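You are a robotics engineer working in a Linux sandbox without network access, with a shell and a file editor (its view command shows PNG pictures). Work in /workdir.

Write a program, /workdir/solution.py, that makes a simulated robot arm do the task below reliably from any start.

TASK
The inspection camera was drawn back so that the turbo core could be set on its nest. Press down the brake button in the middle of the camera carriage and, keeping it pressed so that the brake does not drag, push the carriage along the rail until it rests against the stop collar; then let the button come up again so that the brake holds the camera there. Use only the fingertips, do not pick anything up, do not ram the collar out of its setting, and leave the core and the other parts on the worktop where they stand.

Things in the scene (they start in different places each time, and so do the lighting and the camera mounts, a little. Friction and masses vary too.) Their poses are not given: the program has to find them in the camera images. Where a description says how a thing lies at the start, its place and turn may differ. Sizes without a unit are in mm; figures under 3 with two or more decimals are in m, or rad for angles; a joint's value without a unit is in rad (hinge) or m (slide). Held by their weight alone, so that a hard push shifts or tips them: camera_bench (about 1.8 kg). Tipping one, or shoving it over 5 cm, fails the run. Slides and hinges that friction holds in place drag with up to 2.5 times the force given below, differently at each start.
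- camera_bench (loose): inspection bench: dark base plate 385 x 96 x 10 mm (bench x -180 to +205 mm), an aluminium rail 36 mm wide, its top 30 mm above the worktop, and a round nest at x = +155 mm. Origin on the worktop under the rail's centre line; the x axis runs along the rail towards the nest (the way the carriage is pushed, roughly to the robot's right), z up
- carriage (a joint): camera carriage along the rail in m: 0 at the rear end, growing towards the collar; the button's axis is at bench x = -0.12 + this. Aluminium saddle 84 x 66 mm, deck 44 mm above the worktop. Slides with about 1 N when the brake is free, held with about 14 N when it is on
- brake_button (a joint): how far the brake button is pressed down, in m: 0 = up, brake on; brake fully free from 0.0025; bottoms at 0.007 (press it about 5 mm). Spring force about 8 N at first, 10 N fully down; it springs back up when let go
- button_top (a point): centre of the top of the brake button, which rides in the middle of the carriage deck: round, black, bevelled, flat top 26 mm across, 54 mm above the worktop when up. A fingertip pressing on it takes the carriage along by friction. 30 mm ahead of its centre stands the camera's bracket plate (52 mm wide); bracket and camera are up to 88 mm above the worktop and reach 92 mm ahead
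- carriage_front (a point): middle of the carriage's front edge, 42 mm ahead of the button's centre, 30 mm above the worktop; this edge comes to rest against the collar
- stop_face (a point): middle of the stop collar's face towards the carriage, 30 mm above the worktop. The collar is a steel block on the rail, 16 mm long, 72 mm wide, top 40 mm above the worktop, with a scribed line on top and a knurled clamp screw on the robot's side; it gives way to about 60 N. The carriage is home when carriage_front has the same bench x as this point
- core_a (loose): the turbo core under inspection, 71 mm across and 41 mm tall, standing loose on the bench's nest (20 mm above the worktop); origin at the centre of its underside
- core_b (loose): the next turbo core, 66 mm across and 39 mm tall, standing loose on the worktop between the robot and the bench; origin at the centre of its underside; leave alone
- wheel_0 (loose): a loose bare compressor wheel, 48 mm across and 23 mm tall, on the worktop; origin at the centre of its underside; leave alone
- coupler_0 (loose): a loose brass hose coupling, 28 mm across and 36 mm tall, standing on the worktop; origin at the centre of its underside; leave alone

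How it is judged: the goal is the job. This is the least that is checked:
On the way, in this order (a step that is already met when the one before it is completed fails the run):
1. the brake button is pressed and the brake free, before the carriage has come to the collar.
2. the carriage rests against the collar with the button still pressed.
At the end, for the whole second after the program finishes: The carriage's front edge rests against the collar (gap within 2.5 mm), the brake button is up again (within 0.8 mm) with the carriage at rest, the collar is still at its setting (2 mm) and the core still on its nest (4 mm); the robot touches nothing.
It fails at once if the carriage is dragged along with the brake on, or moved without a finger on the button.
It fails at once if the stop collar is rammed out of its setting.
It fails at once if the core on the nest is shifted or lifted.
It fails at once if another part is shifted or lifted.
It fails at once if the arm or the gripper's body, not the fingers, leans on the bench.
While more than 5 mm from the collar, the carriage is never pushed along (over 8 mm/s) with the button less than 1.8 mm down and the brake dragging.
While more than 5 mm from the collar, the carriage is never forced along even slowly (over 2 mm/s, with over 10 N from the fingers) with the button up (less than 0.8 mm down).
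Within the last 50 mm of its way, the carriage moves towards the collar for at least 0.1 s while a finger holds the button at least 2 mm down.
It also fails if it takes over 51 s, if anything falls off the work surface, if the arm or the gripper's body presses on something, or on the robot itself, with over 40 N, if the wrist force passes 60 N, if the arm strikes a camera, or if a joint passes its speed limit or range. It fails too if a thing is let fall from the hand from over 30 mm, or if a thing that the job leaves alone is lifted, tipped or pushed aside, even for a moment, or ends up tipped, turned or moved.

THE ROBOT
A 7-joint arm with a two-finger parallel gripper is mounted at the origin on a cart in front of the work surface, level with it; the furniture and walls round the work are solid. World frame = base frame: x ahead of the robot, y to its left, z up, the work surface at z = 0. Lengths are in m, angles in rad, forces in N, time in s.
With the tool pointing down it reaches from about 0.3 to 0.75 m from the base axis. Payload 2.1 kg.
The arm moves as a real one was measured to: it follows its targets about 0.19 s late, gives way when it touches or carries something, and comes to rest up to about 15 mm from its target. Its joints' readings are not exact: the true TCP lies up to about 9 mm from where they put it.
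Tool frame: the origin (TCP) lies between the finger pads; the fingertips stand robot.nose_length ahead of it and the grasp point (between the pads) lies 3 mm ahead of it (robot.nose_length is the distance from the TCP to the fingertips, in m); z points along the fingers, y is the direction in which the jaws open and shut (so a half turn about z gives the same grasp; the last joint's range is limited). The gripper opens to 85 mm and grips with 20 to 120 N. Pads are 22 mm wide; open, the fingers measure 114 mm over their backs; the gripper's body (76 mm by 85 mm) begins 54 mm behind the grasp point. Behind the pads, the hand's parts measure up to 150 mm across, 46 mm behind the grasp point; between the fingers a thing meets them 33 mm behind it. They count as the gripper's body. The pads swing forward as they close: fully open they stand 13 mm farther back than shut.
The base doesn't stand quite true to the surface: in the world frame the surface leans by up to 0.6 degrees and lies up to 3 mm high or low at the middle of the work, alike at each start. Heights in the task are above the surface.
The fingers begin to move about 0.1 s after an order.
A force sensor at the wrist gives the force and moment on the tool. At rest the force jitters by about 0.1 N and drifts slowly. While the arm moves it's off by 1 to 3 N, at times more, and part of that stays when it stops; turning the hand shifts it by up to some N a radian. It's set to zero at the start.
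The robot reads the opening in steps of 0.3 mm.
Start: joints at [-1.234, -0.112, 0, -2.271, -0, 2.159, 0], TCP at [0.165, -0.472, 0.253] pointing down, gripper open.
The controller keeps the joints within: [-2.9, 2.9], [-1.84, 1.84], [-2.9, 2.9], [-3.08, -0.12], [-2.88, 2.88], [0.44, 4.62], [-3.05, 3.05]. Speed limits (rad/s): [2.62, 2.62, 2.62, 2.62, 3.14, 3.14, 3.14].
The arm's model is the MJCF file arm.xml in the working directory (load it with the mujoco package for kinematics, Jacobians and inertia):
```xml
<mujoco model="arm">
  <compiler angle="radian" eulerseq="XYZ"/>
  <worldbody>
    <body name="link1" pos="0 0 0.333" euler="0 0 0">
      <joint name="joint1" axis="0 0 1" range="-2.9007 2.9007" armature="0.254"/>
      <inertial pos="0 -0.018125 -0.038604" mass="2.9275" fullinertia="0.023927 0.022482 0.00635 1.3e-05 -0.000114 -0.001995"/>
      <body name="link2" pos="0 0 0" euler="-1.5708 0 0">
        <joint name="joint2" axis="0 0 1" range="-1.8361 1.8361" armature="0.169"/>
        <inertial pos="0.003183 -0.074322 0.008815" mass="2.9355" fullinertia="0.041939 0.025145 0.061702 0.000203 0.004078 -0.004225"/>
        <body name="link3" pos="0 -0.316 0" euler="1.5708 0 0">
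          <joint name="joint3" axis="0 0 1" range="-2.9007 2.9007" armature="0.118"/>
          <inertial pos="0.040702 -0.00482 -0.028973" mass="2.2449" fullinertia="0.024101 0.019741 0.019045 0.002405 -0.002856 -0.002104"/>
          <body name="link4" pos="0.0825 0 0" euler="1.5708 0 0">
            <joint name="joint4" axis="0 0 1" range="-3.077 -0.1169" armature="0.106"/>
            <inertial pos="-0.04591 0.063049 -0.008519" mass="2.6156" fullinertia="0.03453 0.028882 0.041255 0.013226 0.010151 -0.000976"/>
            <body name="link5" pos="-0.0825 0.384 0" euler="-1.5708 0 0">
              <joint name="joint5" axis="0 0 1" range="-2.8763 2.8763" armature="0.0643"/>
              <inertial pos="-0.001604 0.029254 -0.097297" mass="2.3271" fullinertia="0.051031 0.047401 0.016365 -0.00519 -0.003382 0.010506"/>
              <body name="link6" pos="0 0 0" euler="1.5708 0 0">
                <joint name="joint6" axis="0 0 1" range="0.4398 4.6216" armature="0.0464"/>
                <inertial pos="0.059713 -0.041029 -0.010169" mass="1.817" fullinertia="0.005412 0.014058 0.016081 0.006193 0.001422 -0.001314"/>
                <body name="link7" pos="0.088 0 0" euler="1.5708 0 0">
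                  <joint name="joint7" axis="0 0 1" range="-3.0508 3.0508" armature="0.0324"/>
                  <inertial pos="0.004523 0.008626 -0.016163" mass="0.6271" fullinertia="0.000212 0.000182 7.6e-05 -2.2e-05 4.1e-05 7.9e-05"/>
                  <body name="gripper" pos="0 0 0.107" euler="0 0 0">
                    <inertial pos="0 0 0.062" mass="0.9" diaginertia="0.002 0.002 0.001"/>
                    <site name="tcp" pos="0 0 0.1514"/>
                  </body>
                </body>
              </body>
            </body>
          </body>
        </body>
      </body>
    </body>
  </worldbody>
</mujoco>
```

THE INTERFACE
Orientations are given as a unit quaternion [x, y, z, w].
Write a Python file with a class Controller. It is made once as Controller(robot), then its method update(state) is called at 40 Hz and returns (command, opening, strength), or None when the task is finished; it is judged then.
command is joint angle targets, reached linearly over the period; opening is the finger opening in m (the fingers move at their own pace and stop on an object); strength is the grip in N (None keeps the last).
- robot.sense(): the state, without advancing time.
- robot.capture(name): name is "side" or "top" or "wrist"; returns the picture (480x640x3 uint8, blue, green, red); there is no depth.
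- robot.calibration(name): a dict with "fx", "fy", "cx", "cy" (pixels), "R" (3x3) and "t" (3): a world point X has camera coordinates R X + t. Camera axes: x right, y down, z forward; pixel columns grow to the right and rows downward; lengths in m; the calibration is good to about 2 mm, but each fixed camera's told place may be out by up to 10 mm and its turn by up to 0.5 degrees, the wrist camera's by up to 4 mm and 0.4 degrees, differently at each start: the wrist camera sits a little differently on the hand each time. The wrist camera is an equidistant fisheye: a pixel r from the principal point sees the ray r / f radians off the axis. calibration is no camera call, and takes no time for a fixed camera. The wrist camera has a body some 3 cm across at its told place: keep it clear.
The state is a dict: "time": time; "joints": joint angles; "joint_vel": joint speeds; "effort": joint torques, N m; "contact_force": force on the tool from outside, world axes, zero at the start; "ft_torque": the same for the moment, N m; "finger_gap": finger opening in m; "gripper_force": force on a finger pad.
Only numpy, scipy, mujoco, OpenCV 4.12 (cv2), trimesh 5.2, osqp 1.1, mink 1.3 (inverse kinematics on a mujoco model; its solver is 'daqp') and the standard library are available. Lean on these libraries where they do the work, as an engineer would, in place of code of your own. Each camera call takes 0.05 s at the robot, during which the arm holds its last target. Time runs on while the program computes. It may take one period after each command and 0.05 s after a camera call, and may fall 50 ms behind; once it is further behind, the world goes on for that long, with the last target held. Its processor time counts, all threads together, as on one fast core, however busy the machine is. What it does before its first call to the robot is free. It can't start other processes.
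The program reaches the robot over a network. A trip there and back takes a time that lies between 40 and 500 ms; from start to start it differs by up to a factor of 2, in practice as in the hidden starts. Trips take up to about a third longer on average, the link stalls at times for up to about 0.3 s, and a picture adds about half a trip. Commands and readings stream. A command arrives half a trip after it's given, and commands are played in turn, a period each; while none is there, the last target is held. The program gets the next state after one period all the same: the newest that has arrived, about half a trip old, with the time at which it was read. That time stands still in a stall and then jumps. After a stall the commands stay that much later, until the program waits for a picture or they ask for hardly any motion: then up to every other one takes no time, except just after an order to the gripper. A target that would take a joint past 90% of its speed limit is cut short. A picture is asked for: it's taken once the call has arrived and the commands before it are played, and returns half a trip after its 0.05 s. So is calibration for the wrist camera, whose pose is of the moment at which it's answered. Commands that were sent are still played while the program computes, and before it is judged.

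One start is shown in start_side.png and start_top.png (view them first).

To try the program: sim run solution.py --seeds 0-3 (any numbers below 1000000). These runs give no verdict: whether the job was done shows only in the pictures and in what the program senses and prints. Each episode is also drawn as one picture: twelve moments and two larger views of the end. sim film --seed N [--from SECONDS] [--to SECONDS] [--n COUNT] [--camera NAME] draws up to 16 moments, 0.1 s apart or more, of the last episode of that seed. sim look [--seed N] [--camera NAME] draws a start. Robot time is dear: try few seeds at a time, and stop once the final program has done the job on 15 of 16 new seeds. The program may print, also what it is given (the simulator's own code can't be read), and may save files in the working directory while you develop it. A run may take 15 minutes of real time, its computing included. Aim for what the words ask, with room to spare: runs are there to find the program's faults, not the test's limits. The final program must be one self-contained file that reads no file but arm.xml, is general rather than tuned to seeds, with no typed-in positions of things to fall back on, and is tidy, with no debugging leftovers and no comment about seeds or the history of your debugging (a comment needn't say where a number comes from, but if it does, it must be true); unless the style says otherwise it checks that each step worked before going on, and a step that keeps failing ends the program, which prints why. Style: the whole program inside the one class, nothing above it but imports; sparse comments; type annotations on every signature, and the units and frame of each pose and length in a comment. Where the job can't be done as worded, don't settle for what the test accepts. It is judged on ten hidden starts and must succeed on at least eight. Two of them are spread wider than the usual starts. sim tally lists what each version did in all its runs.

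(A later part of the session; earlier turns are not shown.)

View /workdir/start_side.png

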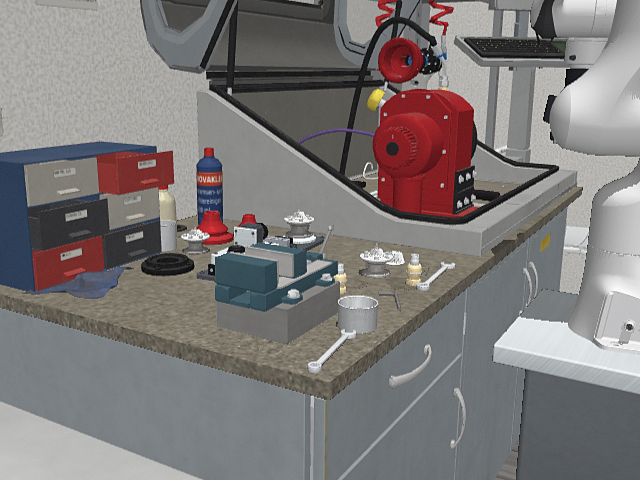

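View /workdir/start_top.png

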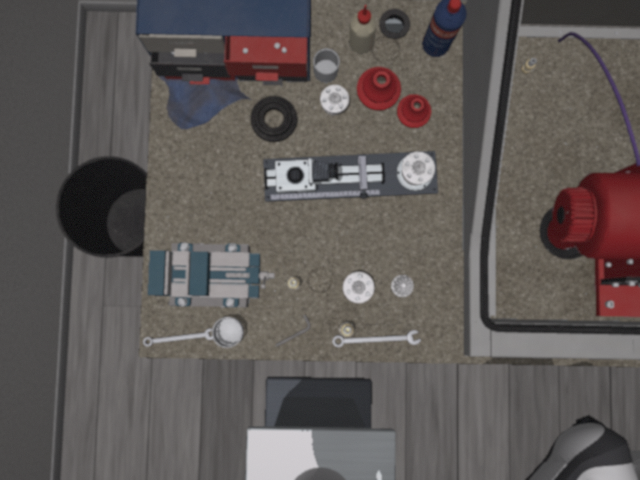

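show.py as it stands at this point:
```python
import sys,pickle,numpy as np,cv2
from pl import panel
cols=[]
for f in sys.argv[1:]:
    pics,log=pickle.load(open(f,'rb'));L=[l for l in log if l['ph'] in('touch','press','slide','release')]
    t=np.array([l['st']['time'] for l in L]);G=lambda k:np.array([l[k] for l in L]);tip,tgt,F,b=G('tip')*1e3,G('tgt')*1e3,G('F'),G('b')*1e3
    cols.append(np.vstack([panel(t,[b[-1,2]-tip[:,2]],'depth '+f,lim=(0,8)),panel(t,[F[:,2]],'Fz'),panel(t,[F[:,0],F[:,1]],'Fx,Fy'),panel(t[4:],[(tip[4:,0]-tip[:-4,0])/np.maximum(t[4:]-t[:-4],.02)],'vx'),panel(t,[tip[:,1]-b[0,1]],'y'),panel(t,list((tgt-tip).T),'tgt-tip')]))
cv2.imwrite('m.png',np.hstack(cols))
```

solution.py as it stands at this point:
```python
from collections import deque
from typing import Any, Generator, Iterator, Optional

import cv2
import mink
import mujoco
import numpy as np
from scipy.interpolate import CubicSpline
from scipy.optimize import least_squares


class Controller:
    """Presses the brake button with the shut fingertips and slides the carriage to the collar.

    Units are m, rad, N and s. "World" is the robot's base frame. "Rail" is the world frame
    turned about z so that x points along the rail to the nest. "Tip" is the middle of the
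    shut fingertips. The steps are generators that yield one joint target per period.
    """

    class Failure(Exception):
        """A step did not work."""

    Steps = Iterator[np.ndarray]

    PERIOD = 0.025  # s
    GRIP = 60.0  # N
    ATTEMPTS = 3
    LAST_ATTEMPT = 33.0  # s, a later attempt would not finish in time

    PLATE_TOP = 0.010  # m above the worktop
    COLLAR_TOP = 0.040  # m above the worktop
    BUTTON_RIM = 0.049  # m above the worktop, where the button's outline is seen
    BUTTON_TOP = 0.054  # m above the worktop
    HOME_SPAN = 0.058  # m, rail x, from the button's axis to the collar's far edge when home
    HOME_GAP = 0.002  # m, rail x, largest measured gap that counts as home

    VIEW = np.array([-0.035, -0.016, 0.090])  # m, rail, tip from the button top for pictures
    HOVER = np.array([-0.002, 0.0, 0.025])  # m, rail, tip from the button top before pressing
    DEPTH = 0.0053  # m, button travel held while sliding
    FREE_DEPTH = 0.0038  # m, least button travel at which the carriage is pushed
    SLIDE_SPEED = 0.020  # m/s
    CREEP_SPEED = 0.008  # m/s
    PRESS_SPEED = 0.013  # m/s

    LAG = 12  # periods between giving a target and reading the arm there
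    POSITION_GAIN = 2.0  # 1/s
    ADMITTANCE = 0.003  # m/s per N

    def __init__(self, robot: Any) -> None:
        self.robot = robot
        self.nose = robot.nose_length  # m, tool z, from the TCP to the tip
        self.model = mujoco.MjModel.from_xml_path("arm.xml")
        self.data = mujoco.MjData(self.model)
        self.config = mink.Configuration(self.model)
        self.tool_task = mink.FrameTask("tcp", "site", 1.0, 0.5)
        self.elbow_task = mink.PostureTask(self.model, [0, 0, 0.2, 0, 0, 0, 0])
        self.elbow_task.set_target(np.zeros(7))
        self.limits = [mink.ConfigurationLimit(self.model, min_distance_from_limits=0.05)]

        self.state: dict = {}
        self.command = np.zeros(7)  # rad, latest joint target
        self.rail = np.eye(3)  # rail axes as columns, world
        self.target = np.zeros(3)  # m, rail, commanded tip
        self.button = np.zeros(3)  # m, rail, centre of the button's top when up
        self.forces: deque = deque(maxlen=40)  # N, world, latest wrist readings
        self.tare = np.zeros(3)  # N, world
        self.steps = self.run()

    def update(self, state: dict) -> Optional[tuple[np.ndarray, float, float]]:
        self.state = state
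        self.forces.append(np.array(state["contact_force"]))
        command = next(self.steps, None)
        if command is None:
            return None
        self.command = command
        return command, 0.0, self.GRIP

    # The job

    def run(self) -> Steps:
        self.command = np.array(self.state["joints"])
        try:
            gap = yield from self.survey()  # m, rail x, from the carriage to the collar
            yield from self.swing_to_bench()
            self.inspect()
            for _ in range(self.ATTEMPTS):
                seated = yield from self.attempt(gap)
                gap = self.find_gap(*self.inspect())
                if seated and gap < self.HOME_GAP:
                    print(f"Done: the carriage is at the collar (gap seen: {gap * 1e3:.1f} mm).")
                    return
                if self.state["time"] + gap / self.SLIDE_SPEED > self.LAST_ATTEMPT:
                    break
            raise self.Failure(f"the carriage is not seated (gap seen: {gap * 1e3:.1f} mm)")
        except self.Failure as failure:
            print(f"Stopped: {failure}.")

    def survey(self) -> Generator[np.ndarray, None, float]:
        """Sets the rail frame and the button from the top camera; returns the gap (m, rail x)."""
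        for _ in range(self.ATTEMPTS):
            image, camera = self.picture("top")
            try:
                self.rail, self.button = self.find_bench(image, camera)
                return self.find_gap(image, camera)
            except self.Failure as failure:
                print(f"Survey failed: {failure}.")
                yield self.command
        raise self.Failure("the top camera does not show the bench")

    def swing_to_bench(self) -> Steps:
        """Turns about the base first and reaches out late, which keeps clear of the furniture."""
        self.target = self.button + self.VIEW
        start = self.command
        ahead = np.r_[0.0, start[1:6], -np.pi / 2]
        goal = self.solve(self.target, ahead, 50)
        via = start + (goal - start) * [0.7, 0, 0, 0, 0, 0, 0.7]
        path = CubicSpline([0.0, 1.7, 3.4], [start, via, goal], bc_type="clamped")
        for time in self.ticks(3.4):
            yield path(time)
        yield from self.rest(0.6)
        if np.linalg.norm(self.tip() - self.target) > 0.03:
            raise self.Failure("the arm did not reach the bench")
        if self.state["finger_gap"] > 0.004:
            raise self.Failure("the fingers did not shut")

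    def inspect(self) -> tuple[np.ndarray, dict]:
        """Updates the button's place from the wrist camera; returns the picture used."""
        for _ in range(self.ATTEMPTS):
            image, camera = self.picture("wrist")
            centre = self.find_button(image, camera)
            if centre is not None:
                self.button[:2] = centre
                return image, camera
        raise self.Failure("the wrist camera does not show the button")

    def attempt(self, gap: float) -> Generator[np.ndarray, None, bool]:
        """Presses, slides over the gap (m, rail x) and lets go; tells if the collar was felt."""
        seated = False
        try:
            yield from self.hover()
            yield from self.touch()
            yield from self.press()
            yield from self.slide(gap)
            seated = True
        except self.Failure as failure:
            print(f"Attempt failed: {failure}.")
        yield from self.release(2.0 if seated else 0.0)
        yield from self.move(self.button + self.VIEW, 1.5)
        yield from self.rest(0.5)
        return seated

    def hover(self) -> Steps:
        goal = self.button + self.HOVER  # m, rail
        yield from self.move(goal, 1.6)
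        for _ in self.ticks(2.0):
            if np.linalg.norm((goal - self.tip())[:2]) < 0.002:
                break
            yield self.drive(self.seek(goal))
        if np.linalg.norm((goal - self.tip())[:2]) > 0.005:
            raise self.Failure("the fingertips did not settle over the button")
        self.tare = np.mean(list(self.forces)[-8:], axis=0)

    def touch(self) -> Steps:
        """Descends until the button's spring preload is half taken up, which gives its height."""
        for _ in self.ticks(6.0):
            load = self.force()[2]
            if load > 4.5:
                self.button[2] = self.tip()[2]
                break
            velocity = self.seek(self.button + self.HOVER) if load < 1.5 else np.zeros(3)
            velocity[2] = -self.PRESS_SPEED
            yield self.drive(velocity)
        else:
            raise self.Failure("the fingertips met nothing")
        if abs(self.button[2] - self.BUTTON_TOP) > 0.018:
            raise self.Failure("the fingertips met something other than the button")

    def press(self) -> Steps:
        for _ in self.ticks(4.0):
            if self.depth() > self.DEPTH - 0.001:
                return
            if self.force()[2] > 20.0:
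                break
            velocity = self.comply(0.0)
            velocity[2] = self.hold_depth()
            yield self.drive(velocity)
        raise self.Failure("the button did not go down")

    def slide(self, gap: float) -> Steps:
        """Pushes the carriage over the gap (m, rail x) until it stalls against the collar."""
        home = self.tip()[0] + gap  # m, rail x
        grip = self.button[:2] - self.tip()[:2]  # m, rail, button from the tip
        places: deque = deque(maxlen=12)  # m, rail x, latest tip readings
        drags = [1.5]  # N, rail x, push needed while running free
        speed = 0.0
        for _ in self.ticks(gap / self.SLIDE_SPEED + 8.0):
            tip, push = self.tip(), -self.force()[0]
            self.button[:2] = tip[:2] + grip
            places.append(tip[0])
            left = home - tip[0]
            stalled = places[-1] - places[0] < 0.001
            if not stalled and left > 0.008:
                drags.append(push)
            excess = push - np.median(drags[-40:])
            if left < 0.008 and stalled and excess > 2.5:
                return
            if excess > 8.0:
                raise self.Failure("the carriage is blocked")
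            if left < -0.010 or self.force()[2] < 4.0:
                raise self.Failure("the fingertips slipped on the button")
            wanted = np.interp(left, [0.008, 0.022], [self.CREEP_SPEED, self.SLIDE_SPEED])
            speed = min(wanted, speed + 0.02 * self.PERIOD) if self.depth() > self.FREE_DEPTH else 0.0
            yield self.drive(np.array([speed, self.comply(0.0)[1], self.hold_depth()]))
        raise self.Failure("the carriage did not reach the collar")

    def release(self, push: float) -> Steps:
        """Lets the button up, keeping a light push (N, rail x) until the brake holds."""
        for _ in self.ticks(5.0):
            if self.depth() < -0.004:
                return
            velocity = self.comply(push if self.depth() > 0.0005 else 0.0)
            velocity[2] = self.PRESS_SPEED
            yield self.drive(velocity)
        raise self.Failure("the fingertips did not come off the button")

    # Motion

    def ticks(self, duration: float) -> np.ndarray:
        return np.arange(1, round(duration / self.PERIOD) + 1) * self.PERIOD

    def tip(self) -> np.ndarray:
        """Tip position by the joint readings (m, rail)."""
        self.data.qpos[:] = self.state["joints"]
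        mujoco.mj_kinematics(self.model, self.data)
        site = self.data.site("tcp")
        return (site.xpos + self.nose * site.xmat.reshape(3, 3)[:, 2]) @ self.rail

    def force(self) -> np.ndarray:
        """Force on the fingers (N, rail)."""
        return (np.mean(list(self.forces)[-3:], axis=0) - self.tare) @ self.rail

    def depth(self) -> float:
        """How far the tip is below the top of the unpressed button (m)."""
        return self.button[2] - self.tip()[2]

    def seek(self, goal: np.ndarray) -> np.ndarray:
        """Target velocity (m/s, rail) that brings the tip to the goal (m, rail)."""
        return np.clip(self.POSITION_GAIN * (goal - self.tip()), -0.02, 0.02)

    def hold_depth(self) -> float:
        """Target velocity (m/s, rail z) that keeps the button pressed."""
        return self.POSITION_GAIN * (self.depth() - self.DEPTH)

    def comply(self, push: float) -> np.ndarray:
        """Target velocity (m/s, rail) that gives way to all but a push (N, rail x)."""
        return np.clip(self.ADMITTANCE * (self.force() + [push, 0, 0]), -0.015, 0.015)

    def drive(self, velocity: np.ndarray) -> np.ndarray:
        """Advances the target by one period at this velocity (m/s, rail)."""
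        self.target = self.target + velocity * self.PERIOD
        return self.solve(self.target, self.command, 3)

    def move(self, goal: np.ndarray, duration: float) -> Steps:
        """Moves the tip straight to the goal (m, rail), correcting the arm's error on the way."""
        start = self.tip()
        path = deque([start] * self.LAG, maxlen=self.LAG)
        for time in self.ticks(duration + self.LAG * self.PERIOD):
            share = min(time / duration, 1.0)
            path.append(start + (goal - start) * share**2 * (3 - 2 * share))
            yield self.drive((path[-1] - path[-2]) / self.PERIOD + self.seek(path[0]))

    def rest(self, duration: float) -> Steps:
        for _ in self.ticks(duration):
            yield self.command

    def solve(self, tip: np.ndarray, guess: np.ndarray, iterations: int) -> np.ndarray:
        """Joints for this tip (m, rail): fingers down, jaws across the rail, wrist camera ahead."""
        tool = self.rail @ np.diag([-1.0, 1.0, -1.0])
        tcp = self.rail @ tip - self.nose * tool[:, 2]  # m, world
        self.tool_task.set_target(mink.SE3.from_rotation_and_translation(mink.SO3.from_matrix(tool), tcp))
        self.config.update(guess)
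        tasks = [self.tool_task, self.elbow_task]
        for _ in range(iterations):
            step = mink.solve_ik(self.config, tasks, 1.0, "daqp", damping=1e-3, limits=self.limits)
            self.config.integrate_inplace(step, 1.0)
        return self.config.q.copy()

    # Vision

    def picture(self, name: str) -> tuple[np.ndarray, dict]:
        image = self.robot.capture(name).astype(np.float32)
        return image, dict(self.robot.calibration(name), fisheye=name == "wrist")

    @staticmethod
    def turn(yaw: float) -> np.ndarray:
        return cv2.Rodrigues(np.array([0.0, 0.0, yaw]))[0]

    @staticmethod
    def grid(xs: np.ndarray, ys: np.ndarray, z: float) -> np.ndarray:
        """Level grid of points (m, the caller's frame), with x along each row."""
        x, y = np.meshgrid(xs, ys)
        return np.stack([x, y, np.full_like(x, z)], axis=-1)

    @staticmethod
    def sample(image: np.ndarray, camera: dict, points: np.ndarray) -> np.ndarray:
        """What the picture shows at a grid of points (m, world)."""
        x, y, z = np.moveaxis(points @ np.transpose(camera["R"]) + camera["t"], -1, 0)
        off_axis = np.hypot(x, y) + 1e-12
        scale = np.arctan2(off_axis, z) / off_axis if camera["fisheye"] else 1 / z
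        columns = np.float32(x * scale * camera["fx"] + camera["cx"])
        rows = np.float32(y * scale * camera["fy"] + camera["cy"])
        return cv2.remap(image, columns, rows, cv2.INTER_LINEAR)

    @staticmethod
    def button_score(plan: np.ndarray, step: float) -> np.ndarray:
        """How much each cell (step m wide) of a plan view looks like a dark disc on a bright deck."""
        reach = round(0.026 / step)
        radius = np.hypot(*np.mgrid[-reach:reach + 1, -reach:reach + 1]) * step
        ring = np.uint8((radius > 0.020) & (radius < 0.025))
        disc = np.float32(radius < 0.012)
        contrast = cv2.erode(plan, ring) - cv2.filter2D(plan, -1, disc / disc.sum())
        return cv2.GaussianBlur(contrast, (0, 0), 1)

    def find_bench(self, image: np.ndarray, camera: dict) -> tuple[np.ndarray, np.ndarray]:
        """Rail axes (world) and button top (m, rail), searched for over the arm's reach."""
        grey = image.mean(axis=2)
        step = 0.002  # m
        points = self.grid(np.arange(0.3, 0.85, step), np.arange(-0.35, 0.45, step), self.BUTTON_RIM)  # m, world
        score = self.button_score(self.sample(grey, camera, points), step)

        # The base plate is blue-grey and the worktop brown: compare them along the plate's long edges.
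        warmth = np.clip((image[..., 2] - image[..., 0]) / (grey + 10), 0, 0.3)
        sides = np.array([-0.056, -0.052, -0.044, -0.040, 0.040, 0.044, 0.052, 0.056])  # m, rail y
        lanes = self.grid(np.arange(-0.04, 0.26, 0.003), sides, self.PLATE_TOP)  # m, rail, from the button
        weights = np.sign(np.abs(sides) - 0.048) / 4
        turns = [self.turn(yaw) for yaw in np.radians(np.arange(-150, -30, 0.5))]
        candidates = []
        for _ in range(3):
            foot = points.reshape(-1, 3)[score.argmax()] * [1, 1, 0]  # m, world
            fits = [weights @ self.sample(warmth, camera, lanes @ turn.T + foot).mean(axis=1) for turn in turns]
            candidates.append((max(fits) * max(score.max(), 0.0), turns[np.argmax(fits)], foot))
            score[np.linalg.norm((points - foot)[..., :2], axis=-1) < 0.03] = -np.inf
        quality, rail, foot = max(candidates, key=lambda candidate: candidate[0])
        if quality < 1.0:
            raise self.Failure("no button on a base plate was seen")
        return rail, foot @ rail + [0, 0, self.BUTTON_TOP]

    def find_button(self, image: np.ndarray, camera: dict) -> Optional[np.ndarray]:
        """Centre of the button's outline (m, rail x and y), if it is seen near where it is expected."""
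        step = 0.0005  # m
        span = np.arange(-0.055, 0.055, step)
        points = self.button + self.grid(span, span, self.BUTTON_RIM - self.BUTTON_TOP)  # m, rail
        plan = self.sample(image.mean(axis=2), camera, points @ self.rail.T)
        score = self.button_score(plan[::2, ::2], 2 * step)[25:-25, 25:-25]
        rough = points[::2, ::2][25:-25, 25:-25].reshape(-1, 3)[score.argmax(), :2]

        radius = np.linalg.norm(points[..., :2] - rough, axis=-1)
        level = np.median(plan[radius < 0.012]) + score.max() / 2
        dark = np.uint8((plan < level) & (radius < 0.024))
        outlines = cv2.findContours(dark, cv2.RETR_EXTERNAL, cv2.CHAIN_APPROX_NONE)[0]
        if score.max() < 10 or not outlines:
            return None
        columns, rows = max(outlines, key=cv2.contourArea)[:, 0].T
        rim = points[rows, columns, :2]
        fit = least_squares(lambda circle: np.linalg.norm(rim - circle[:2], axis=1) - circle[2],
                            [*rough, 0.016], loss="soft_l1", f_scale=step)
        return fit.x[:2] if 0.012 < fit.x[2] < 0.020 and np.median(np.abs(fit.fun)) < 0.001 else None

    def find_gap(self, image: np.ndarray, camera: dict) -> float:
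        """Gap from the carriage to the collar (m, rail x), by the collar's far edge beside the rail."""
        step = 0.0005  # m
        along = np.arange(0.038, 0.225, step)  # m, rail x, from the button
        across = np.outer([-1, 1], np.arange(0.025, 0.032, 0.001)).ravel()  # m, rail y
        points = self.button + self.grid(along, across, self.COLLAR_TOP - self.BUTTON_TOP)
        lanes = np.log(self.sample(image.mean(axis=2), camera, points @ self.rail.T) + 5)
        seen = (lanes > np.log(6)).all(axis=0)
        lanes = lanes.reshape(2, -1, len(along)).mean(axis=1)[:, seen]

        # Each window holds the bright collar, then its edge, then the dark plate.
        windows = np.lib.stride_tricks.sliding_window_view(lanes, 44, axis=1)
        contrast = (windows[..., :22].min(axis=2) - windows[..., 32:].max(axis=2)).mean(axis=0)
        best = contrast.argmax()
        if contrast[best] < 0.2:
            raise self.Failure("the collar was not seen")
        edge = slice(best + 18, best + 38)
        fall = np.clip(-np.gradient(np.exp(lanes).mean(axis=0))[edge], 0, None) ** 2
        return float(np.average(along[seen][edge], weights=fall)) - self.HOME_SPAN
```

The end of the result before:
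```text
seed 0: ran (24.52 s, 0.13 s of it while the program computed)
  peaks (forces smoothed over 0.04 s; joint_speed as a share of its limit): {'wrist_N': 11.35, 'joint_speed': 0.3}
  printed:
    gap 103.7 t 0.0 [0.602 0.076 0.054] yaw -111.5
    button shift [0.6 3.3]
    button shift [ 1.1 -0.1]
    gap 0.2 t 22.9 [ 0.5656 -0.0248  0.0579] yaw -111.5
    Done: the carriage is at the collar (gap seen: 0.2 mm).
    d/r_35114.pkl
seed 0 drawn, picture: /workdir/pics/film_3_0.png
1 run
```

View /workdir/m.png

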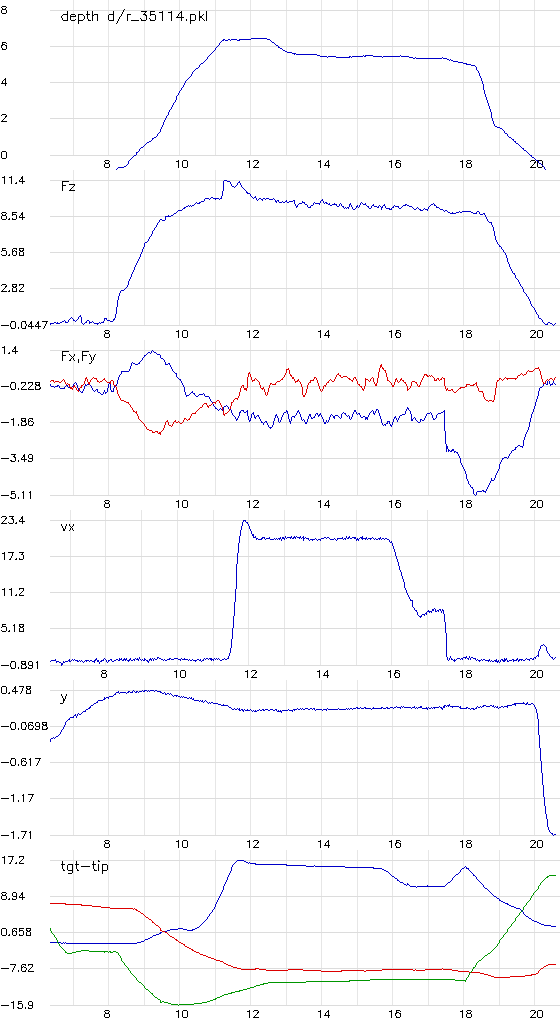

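```bash
cd /workdir; python -c "
import pickle,numpy as np,cv2
np.set_printoptions(precision=2,suppress=True,linewidth=200)
p,L=pickle.load(open('d/r_35114.pkl','rb'))
z=L[-1]['b'][2]
for l in L[::3]:
    t=l['st']['time']
    if 7.9<t<13 or 17.8<t<20.5: print('%.2f'%t,l['ph'],'%.2f'%((z-l['tip'][2])*1e3),l['tip'][:2]*1e3,l['F'],l['st']['ft_torque']@p[1][2]*100,l['st']['joint_vel']*100,'%.1f'%(l['st']['finger_gap']*1e3))
cv2.imwrite('m.png',np.hstack([p[1][0],p[2][0]]))
"; sim film --seed 0 --from 8 --to 13 --n 6 --camera wrist
```

View /workdir/m.png

```text
7.94 touch -4.41 [-292.65  535.94] [-0.53 -0.04  0.43] [ -3.44 -10.88   2.01] [-0.    2.45  0.02  0.04  0.03  2.43  0.02] 0.0
8.02 touch -3.44 [-292.68  535.95] [-0.07 -0.07  0.27] [ -4.33 -11.2    2.34] [ 0.06  2.49 -0.12  0.12  0.02  2.5  -0.04] 0.0
8.08 touch -2.58 [-292.68  535.96] [-0.45  0.01  0.25] [ -4.07 -11.12   1.36] [-0.01  2.48 -0.02 -0.04 -0.07  2.45  0.02] 0.0
8.17 touch -1.52 [-292.69  535.98] [-0.24 -0.17  0.38] [ -5.22 -10.61   1.56] [-0.04  2.47 -0.03  0.06  0.02  2.44  0.01] 0.0
8.24 touch -0.77 [-292.7   536.01] [-0.07 -0.44  1.69] [-18.74 -20.14   2.58] [ 0.02  0.95 -0.01 -0.08  0.01  0.93 -0.02] -0.0
8.32 touch -0.69 [-292.71  536.02] [ 0.3  -0.83  2.56] [-29.64 -26.19   1.85] [ 0.03  0.12 -0.07 -0.09  0.01  0.02  0.03] -0.0
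8.39 touch -0.68 [-292.69  536.02] [ 0.45 -0.85  2.7 ] [-27.75 -23.74   2.41] [ 0.03  0.   -0.04  0.03 -0.01  0.07 -0.07] -0.0
8.47 touch -0.65 [-292.73  536.01] [ 0.43 -0.93  2.8 ] [-27.32 -25.78   2.94] [-0.01  0.22 -0.02  0.05 -0.08  0.23  0.01] -0.0
8.54 touch -0.45 [-292.7   536.01] [ 0.43 -0.97  3.14] [-31.98 -27.67   2.25] [ 0.05  0.54 -0.02 -0.17  0.    0.55  0.03] -0.0
8.62 touch -0.24 [-292.71  536.01] [ 0.6  -1.09  3.66] [-37.34 -31.45   3.03] [ 0.04  0.49 -0.   -0.03 -0.03  0.5  -0.14] -0.0
8.69 touch -0.10 [-292.7   536.05] [ 0.8  -1.35  4.21] [-41.94 -33.54   3.17] [-0.12  0.25 -0.01  0.04 -0.04  0.34 -0.05] -0.0
8.77 press 0.04 [-292.73  536.02] [ 0.74 -1.38  4.73] [-45.82 -36.05   1.67] [-0.08  0.39 -0.06 -0.01  0.05  0.33  0.07] -0.0
8.84 press 0.21 [-292.74  536.02] [ 0.78 -1.61  5.06] [-50.82 -38.69   2.2 ] [ 0.06  0.41 -0.05 -0.01  0.01  0.4   0.02] -0.0
8.92 press 0.39 [-292.73  536.03] [ 0.92 -1.83  5.63] [-55.43 -41.38   2.99] [0.07 0.4  0.14 0.09 0.02 0.4  0.05] -0.0
8.99 press 0.51 [-292.72  536.03] [ 1.11 -1.94  6.15] [-58.13 -45.2    2.18] [ 0.08  0.26  0.01 -0.    0.01  0.22  0.15] -0.0
9.07 press 0.61 [-292.73  536.04] [ 1.19 -2.09  6.49] [-63.17 -46.39   2.41] [-0.07  0.28 -0.08 -0.    0.06  0.23 -0.01] -0.0
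9.14 press 0.72 [-292.73  536.03] [ 1.27 -2.21  6.8 ] [-64.82 -48.93   1.61] [-0.02  0.24 -0.06 -0.1  -0.04  0.38  0.03] -0.0
9.22 press 0.86 [-292.72  536.04] [ 1.38 -2.25  7.15] [-68.57 -50.35   3.38] [ 0.    0.24  0.06  0.06 -0.01  0.3   0.09] -0.0
9.29 press 0.97 [-292.73  536.02] [ 1.3  -2.29  7.53] [-70.33 -49.73   3.84] [-0.    0.06 -0.03 -0.33 -0.05  0.88  0.09] -0.0
9.37 press 1.09 [-292.73  536.02] [ 1.22 -2.28  7.89] [-69.18 -48.14   2.08] [ 0.1   0.04 -0.05 -0.95  0.01  1.75  0.02] -0.0
9.44 press 1.30 [-292.71  536.03] [ 1.14 -2.39  8.29] [-67.86 -46.15   2.54] [-0.08 -0.07 -0.04 -1.47  0.01  2.46 -0.05] -0.0
9.45 press 1.35 [-292.7   536.01] [ 1.07 -2.3   8.26] [-69.86 -45.91   3.06] [-0.07 -0.02  0.1  -1.48 -0.01  2.66 -0.02] -0.0
9.59 press 1.95 [-292.69  536.  ] [ 0.79 -1.91  8.32] [-63.79 -34.65   2.22] [-0.04  0.09  0.02 -1.93 -0.09  3.52  0.02] -0.0
9.67 press 2.24 [-292.71  536.  ] [ 0.79 -1.84  8.57] [-64.96 -30.37   2.04] [-0.05 -0.05  0.02 -1.46 -0.07  2.67  0.04] -0.0
9.74 press 2.50 [-292.69  535.99] [ 0.71 -2.    8.52] [-61.74 -27.37   2.39] [ 0.03 -0.03  0.06 -1.39 -0.04  2.62  0.09] -0.0
9.82 press 2.79 [-292.7   535.96] [ 0.44 -1.92  8.65] [-60.78 -22.93   2.46] [ 0.1  -0.04 -0.02 -1.68  0.01  2.97 -0.04] -0.0
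9.89 press 3.06 [-292.69  535.95] [ 0.33 -1.85  8.86] [-59.55 -18.4    2.31] [-0.02  0.01 -0.02 -1.47  0.08  2.93  0.01] -0.0
9.96 press 3.32 [-292.68  535.95] [ 0.11 -1.8   9.  ] [-56.68 -13.26   0.8 ] [-0.02 -0.03 -0.1  -1.47  0.05  2.8  -0.  ] -0.0
10.04 press 3.61 [-292.67  535.96] [-0.04 -1.92  9.02] [-56.76  -8.94   2.64] [ 0.04 -0.07  0.03 -1.4   0.06  2.59  0.06] -0.0
10.12 press 3.88 [-292.65  535.93] [-0.3  -1.68  9.19] [-56.63  -4.44   1.3 ] [-0.01 -0.07 -0.03 -1.43 -0.01  2.56 -0.08] -0.0
10.19 press 4.09 [-292.66  535.93] [-0.67 -1.74  9.31] [-56.    -0.64   2.54] [-0.13  0.05 -0.05 -1.19 -0.03  2.17  0.04] -0.0
10.27 press 4.28 [-292.66  535.94] [-0.59 -1.74  9.31] [-54.27   1.83   0.95] [-0.05  0.   -0.04 -1.05  0.01  2.07  0.12] -0.0
10.34 slide 4.49 [-292.67  535.91] [-0.5  -1.45  9.4 ] [-51.04   1.66   2.36] [-0.   -0.06 -0.05 -1.06  0.    1.83  0.08] -0.0
10.42 slide 4.67 [-292.67  535.89] [-0.57 -1.44  9.51] [-49.53   1.37   2.22] [ 0.02  0.08  0.11 -1.03  0.03  1.76 -0.01] -0.0
10.49 slide 4.80 [-292.69  535.9 ] [-0.68 -1.32  9.58] [-44.56  -0.5    1.92] [ 0.02 -0.02 -0.06 -0.83  0.02  1.47 -0.07] -0.0
10.57 slide 4.95 [-292.68  535.88] [-0.58 -1.24  9.6 ] [-46.03  -0.85   2.39] [-0.06 -0.01 -0.02 -0.73 -0.06  1.39 -0.05] -0.0
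10.64 slide 5.06 [-292.69  535.89] [-0.58 -1.13  9.69] [-42.28  -0.75   0.92] [-0.   -0.04  0.   -0.81 -0.    1.52 -0.09] -0.0
10.72 slide 5.21 [-292.7   535.89] [-0.69 -0.99  9.92] [-40.76   3.21   2.44] [ 0.09  0.05 -0.06 -0.91  0.03  1.55 -0.06] -0.0
10.78 slide 5.36 [-292.7   535.86] [-0.69 -1.13  9.93] [-39.92   6.82   1.19] [-0.08 -0.02  0.03 -0.88  0.01  1.66 -0.05] -0.0
10.87 slide 5.54 [-292.69  535.85] [-0.83 -1.1   9.92] [-40.14   9.31   0.74] [-0.01 -0.01 -0.04 -0.91  0.    1.81  0.01] -0.0
10.94 slide 5.70 [-292.69  535.85] [-1.03 -0.96  9.98] [-36.5   12.21   1.9 ] [-0.05 -0.1   0.07 -0.98 -0.02  1.79  0.05] -0.0
11.02 slide 5.87 [-292.68  535.85] [-1.23 -0.98  9.93] [-35.45  14.78   1.12] [-0.01  0.02 -0.12 -1.03 -0.09  1.94 -0.01] -0.0
11.09 slide 6.06 [-292.67  535.83] [-1.3  -0.88  9.93] [-33.6   17.83   3.02] [ 0.08 -0.09 -0.08 -1.08 -0.08  1.99 -0.04] -0.0
11.17 slide 6.26 [-292.68  535.82] [-1.26 -1.1   9.96] [-32.81  22.4    1.25] [ 0.05  0.07  0.03 -1.11 -0.02  2.08  0.01] -0.0
11.24 slide 6.33 [-292.68  535.83] [-1.19 -1.47 11.19] [-45.39  15.49   1.48] [-0.13 -0.02 -0.02  0.1  -0.02 -0.06 -0.18] -0.0
11.32 slide 6.34 [-292.67  535.82] [-1.09 -1.46 11.41] [-43.4   16.52   1.32] [-0.14 -0.25  0.04 -0.51  0.07  0.55 -0.54] -0.0
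11.39 slide 6.36 [-292.66  535.78] [-1.29 -1.3  11.28] [-37.04  22.55   1.23] [-0.05 -0.6   0.04 -1.32 -0.01  1.87 -0.66] -0.0
11.47 slide 6.35 [-292.6   535.77] [-1.35 -0.97 10.95] [-30.77  24.24   0.09] [-0.3  -1.19  0.03 -2.34 -0.05  2.83 -0.96] -0.0
11.54 slide 6.35 [-292.21  535.77] [-1.6  -0.82 10.84] [-26.14  26.47   0.42] [-1.28 -1.63  0.08 -3.15 -0.13  2.74 -1.63] -0.0
11.62 slide 6.34 [-291.32  535.77] [-1.74 -0.82 11.03] [-22.81  26.37   1.97] [-2.22 -2.11  0.05 -3.84  0.1   2.47 -2.37] -0.0
11.69 slide 6.36 [-289.99  535.75] [-1.43 -0.56 11.26] [-20.71  27.2    1.6 ] [-2.88 -2.5  -0.09 -4.25  0.06  2.28 -2.91] -0.0
11.77 slide 6.35 [-288.36  535.76] [-1.32 -0.18 10.84] [-19.15  24.14   0.53] [-3.38 -2.59 -0.01 -4.58  0.02  2.11 -3.13] -0.0
11.84 slide 6.38 [-286.59  535.74] [-1.41 -0.34 10.6 ] [-16.87  25.38   0.92] [-3.42 -2.68  0.01 -4.52  0.02  2.   -3.18] -0.0
11.92 slide 6.39 [-284.88  535.74] [-1.5   0.01 10.38] [-14.57  26.21   0.4 ] [-3.33 -2.49  0.04 -4.31 -0.05  2.07 -3.08] -0.0
11.99 slide 6.39 [-283.2   535.75] [-1.76  0.26 10.22] [-11.58  24.83   1.74] [-3.16 -2.35 -0.06 -4.37 -0.02  1.99 -3.04] -0.0
12.07 slide 6.40 [-281.61  535.74] [-1.4   0.02  9.94] [-9.89 25.16  2.16] [-2.98 -2.36  0.01 -3.95  0.01  1.79 -3.03] -0.0
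12.13 slide 6.42 [-280.25  535.73] [-1.68  0.12 10.09] [-9.28 25.87  2.04] [-3.13 -2.22  0.07 -3.83  0.03  1.76 -2.95] -0.0
12.22 slide 6.43 [-278.55  535.73] [-1.53 -0.01  9.88] [-9.32 25.15  1.39] [-2.95 -2.21 -0.06 -3.58  0.04  1.5  -2.96] -0.0
12.29 slide 6.44 [-277.04  535.74] [-1.84 -0.34  9.84] [-10.16  25.75   1.36] [-2.99 -2.1  -0.04 -3.45 -0.01  1.19 -2.99] -0.0
12.37 slide 6.44 [-275.5   535.75] [-1.96 -0.29  9.93] [-8.87 26.08  0.51] [-2.99 -2.15  0.02 -3.46  0.03  1.17 -3.  ] -0.0
12.44 slide 6.41 [-274.    535.76] [-1.79 -0.64  9.91] [-9.2  25.8   0.88] [-3.04 -2.24 -0.03 -3.48  0.03  1.17 -2.98] -0.0
12.52 slide 6.36 [-272.46  535.75] [-2.07 -0.25  9.87] [-7.84 26.07  1.57] [-3.   -2.25 -0.02 -3.54  0.01  1.02 -3.06] -0.0
12.59 slide 6.25 [-270.95  535.75] [-2.1  -0.12  9.86] [-7.8  25.1   0.92] [-2.98 -2.47 -0.05 -3.69  0.03  1.13 -2.95] -0.0
12.67 slide 6.15 [-269.44  535.74] [-1.71 -0.17  9.88] [-5.83 26.71  0.42] [-2.97 -2.39  0.06 -3.63  0.06  1.34 -2.95] -0.0
12.74 slide 6.03 [-267.93  535.73] [-1.57 -0.01  9.75] [-6.   24.91  1.08] [-2.94 -2.49  0.03 -3.74 -0.02  1.39 -2.97] -0.0
12.82 slide 5.94 [-266.39  535.73] [-1.86  0.    9.64] [-4.79 27.67  0.98] [-3.09 -2.44 -0.08 -3.71 -0.08  1.39 -2.95] -0.0
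12.89 slide 5.82 [-264.88  535.74] [-1.59  0.07  9.72] [-3.11 23.84  0.89] [-3.09 -2.4   0.01 -3.62  0.08  1.37 -2.97] -0.0
12.97 slide 5.74 [-263.36  535.74] [-1.43  0.35  9.75] [-3.76 24.92  0.66] [-3.06 -2.29 -0.02 -3.59  0.02  1.3  -3.15] -0.0
17.84 slide 5.13 [-187.31  535.79] [-3.32 -0.36  8.88] [-11.96  80.88   2.6 ] [ 0.03 -0.39  0.06 -0.69  0.06  0.97 -0.51] -0.0
17.92 slide 5.11 [-187.31  535.78] [-3.61 -0.3   8.86] [-11.39  89.37   0.71] [ 0.04 -0.38  0.02 -0.74  0.04  1.11 -0.56] -0.0
17.99 slide 5.07 [-187.29  535.77] [-3.86 -0.27  8.91] [-9.83 96.6   0.71] [ 0.   -0.51 -0.   -0.8   0.06  1.15 -0.54] -0.0
18.07 release 5.03 [-187.27  535.77] [-4.22 -0.24  8.92] [-11.9  105.28   0.24] [-0.03 -0.65 -0.04 -0.84  0.03  1.2  -0.54] -0.0
18.14 release 4.99 [-187.25  535.76] [-4.53 -0.15  8.91] [-11.33 113.97   0.94] [-0.02 -0.38  0.02 -0.83 -0.05  1.14 -0.62] -0.0
18.22 release 4.96 [-187.21  535.77] [-4.76 -0.17  8.86] [-11.46 122.15   0.45] [ 0.01 -0.4   0.12 -0.8   0.09  1.11 -0.49] -0.0
18.28 release 4.93 [-187.21  535.76] [-5.04 -0.17  8.77] [ -9.67 129.38   0.34] [-0.01 -0.4  -0.06 -0.76 -0.    0.99 -0.47] -0.0
18.37 release 4.78 [-187.2   535.77] [-4.99 -0.14  8.85] [-17.32 126.68   1.06] [-0.03 -0.83 -0.   -0.21 -0.04 -0.09  0.14] -0.0
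18.44 release 4.45 [-187.21  535.79] [-4.96 -0.47  8.84] [-19.41 124.61   1.32] [-0.03 -1.44  0.1  -0.62 -0.01 -0.1   0.07] -0.0
18.52 release 4.00 [-187.21  535.81] [-4.91 -0.48  8.66] [-23.67 123.1    0.08] [-0.04 -1.8   0.07 -0.95 -0.04 -0.   -0.  ] -0.0
18.59 release 3.48 [-187.22  535.81] [-4.98 -0.75  8.76] [-27.43 122.03   1.48] [-0.04 -1.84  0.02 -0.95  0.13 -0.09  0.1 ] -0.0
18.67 release 2.96 [-187.23  535.8 ] [-4.83 -0.88  8.22] [-27.57 116.75   0.59] [-0.03 -1.86 -0.01 -0.98 -0.04 -0.06 -0.13] -0.0
18.74 release 2.45 [-187.24  535.81] [-4.54 -0.88  8.07] [-28.54 108.37   0.92] [ 0.04 -1.74  0.   -0.84 -0.02  0.03 -0.01] -0.0
18.82 release 1.97 [-187.27  535.8 ] [-4.44 -0.9   7.85] [-29.15 102.67   1.13] [-0.02 -1.68  0.15 -0.77  0.03 -0.09  0.06] -0.0
18.89 release 1.59 [-187.3   535.79] [-4.27 -0.44  6.85] [-11.43  99.29   1.77] [ 0.05 -0.8  -0.03 -0.49 -0.03  0.02  0.02] -0.0
18.97 release 1.52 [-187.31  535.78] [-3.99  0.04  6.31] [-8.14 93.82  1.19] [-0.06  0.04  0.04 -0.   -0.   -0.01 -0.  ] -0.0
19.04 release 1.47 [-187.33  535.79] [-3.68  0.13  6.12] [-9.39 87.21  2.14] [-0.1  -0.22  0.02  0.04  0.01 -0.12 -0.04] -0.0
19.12 release 1.35 [-187.35  535.79] [-3.47  0.07  5.83] [-6.8  82.14  1.19] [-0.02 -0.56 -0.01 -0.24  0.02 -0.06 -0.06] -0.0
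19.19 release 1.17 [-187.34  535.81] [-3.41  0.11  5.34] [-4.79 77.59  1.17] [-0.05 -0.55  0.03 -0.34  0.02  0.07 -0.03] -0.0
19.27 release 1.02 [-187.37  535.81] [-3.43  0.1   4.9 ] [-4.68 75.04  0.69] [-0.02 -0.41  0.06 -0.23 -0.14 -0.09 -0.02] -0.0
19.34 release 0.92 [-187.36  535.81] [-3.19  0.14  4.31] [-3.79 69.61  0.05] [-0.08 -0.34  0.07 -0.15 -0.09 -0.13  0.01] -0.0
19.42 release 0.77 [-187.38  535.85] [-3.05  0.11  3.99] [-5.84 66.94  2.25] [ 0.   -0.29 -0.01 -0.22  0.08  0.03  0.01] -0.0
19.49 release 0.65 [-187.37  535.84] [-2.96  0.14  3.62] [-4.7  65.03  1.3 ] [ 0.   -0.5  -0.02 -0.32 -0.04  0.09  0.04] -0.0
19.57 release 0.51 [-187.39  535.84] [-2.9   0.27  3.33] [-3.4  61.57  1.2 ] [-0.02 -0.46  0.   -0.23  0.   -0.07  0.04] -0.0
19.64 release 0.38 [-187.39  535.85] [-2.97  0.3   2.88] [-3.19 57.26  0.96] [-0.   -0.52  0.01 -0.1  -0.02 -0.02  0.06] -0.0
19.72 release 0.26 [-187.39  535.85] [-2.6   0.28  2.54] [ 1.49 48.64  0.58] [ 0.01 -0.47 -0.04 -0.22 -0.05 -0.14  0.02] -0.0
19.78 release 0.12 [-187.39  535.86] [-2.27  0.42  2.21] [ 2.91 38.69  1.64] [-0.03 -0.43  0.07 -0.22 -0.02 -0.02 -0.02] -0.0
19.87 release -0.00 [-187.39  535.84] [-1.74  0.44  1.76] [ 3.26 27.49  2.13] [-0.04 -0.49 -0.02 -0.18  0.03 -0.06 -0.01] -0.0
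19.94 release -0.11 [-187.38  535.84] [-1.45  0.42  1.42] [ 3.97 17.18  2.06] [ 0.01 -0.42 -0.11 -0.2  -0.02  0.    0.07] -0.0
20.02 release -0.23 [-187.36  535.78] [-1.05  0.58  1.1 ] [7.61 2.14 1.46] [-0.08 -0.64  0.08 -0.08 -0.09 -1.12  0.02] -0.0
20.09 release -0.36 [-187.29  535.56] [-0.6   0.58  0.68] [ 4.88 -8.23  2.03] [-0.02 -0.73 -0.01 -0.08 -0.07 -2.66 -0.03] -0.0
20.17 release -0.47 [-187.12  535.08] [-0.3   0.41  0.45] [ -2.63 -11.61   1.78] [-0.01 -0.77 -0.1   0.02  0.05 -3.69 -0.11] 0.0
20.24 release -0.63 [-186.94  534.52] [-0.19 -0.11  0.18] [ -7.46 -11.85   2.98] [ 0.   -1.06 -0.04  0.01 -0.01 -3.69  0.02] 0.0
20.32 release -0.96 [-186.78  534.14] [-0.16  0.04  0.01] [ -7.8  -12.27   2.15] [ 0.02 -1.65 -0.09 -0.02  0.06 -2.85  0.07] 0.0
20.39 release -1.55 [-186.73  533.96] [0.01 0.05 0.12] [ -6.82 -13.24   2.53] [-0.   -2.12  0.08  0.01  0.1  -2.76 -0.08] 0.0
20.47 release -2.38 [-186.7   533.88] [-0.16  0.13  0.04] [ -6.86 -11.42   1.42] [-0.01 -2.64 -0.02  0.04  0.09 -2.75 -0.  ] 0.0
picture: /workdir/pics/part_0_0.png
```

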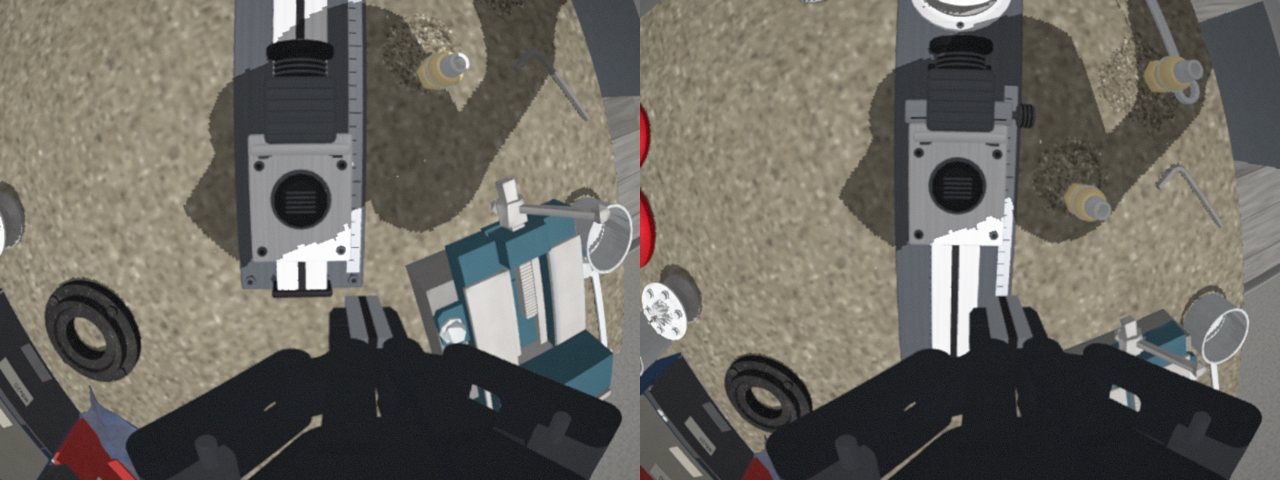

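```bash
cd /workdir; python - <<'E'
s=open('solution.py').read()
def R(a,b):
    global s
    assert s.count(a)==1,a
    s=s.replace(a,b)
R("    DEPTH = 0.0053  # m, button travel held while sliding\n","    TOUCH_LOAD = 4.5  # N\n    TOUCH_DEPTH = 0.0007  # m, how far the button has given way under TOUCH_LOAD\n    MAX_LOAD = 15.0  # N\n    DEPTH = 0.0053  # m, button travel held while sliding\n")
R('''            if load > 4.5:
                self.button[2] = self.tip()[2]
                break
''','''            if load > self.TOUCH_LOAD:
                height = self.tip()[2] + self.TOUCH_DEPTH  # m, rail z
                if abs(height - self.BUTTON_TOP) > 0.018:
                    raise self.Failure("the fingertips met something other than the button")
                self.button[2] = height
                return
''')
R('''        else:
            raise self.Failure("the fingertips met nothing")
        if abs(self.button[2] - self.BUTTON_TOP) > 0.018:
            raise self.Failure("the fingertips met something other than the button")
''','''        raise self.Failure("the fingertips met nothing")
''')
R('''            if self.force()[2] > 20.0:
                break
''','')
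R('''that keeps the button pressed."""
        return self.POSITION_GAIN * (self.depth() - self.DEPTH)
''','''that keeps the button pressed without overloading it."""
        return max(self.POSITION_GAIN * (self.depth() - self.DEPTH),
                   self.ADMITTANCE * (self.force()[2] - self.MAX_LOAD))
''')
R('''        for _ in self.ticks(5.0):
            if self.depth() < -0.004:
''','''        clear = max(self.tip()[2], self.button[2]) + 0.004  # m, rail z
        for _ in self.ticks(5.0):
            if self.tip()[2] > clear:
''')
open('solution.py','w').write(s)
E
cat > stats.py <<'E'
import sys,pickle,numpy as np
for f in sys.argv[1:]:
    pics,L=pickle.load(open(f,'rb'));G=lambda k:np.array([l[k] for l in L]);tip,F,b,ph=G('tip')*1e3,G('F'),G('b')*1e3,G('ph')
    d=b[:,2]-tip[:,2];s=ph=='slide';r=ph=='release';p=ph=='press';i=np.argmax(p)
    print(f,'aim',np.round((tip-b)[i,:2],1),'z %.1f'%b[-1,2],'press dx %.2f'%np.ptp(tip[p,0]),'depth %.1f..%.1f'%(d[s].min(),d[s].max()),'Fz %.1f..%.1f'%(F[s,2].min(),F[s,2].max()),'push med %.1f max %.1f'%(np.median(-F[s,0]),-F[s|r,0].min()),'Fy %.1f'%abs(F[s|r|p,1]).max(),'dy %.1f'%np.ptp(tip[s,1]),'travel %.1f'%np.ptp(tip[s,0]),'endtop %.1f'%(d[r&(F[:,2]<4.5)][0]-.7),'rel dx %.1f %.1f'%((tip[r,0]-tip[r,0][0]).min(),(tip[r,0]-tip[r,0][0]).max()))
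E
rm d/r_*; cat solution.py logtail.py > dev.py; sim run dev.py --seeds 1-3; python show.py $(ls -tr d/r_*.pkl); python stats.py d/r_*
```

View /workdir/m.png

View /workdir/pics/part_0_0.png

```text
seed 1: ran (25.45 s, 0.13 s of it while the program computed)
  peaks (forces smoothed over 0.04 s; joint_speed as a share of its limit): {'wrist_N': 10.69, 'joint_speed': 0.29}
  printed:
    gap 73.2 t 0.0 [0.638 0.058 0.054] yaw -87.5
    button shift [18.3 17. ]
    button shift [ 0.4 -0.3]
    gap 0.6 t 23.8 [ 0.6581 -0.0334  0.059 ] yaw -87.5
    Done: the carriage is at the collar (gap seen: 0.6 mm).
    d/r_35114.pkl
seed 2: ran (23.87 s, 0.08 s of it while the program computed)
  peaks (forces smoothed over 0.04 s; joint_speed as a share of its limit): {'wrist_N': 9.77, 'joint_speed': 0.3}
  printed:
    gap 103.5 t 0.0 [0.666 0.084 0.054] yaw -109.5
    button shift [6.1 0.8]
    button shift [0.9 0.6]
    gap -1.1 t 22.3 [ 0.6301 -0.0208  0.0593] yaw -109.5
    Done: the carriage is at the collar (gap seen: -1.1 mm).
    d/r_35114.pkl
seed 3: ran (22.8 s, 0.09 s of it while the program computed)
  peaks (forces smoothed over 0.04 s; joint_speed as a share of its limit): {'wrist_N': 11.6, 'joint_speed': 0.3}
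  printed:
    gap 69.9 t 0.0 [0.624 0.078 0.054] yaw -96.5
    button shift [-4.2  7.5]
    button shift [ 0.6 -0.4]
    gap 0.6 t 21.2 [0.6227 0.0105 0.0587] yaw -96.5
    Done: the carriage is at the collar (gap seen: 0.6 mm).
    d/r_35114.pkl
seed 1 drawn, picture: /workdir/pics/film_6_1.png
seed 2 drawn, picture: /workdir/pics/film_6_2.png
seed 3 drawn, picture: /workdir/pics/film_6_3.png
3 run
d/r_35114.pkl aim [-1.7 -0.2] z 59.3 press dx 0.06 depth 4.4..6.8 Fz 8.6..9.7 push med 1.1 max 4.4 Fy 2.1 dy 0.3 travel 103.7 endtop 0.8 rel dx -0.1 0.5
```

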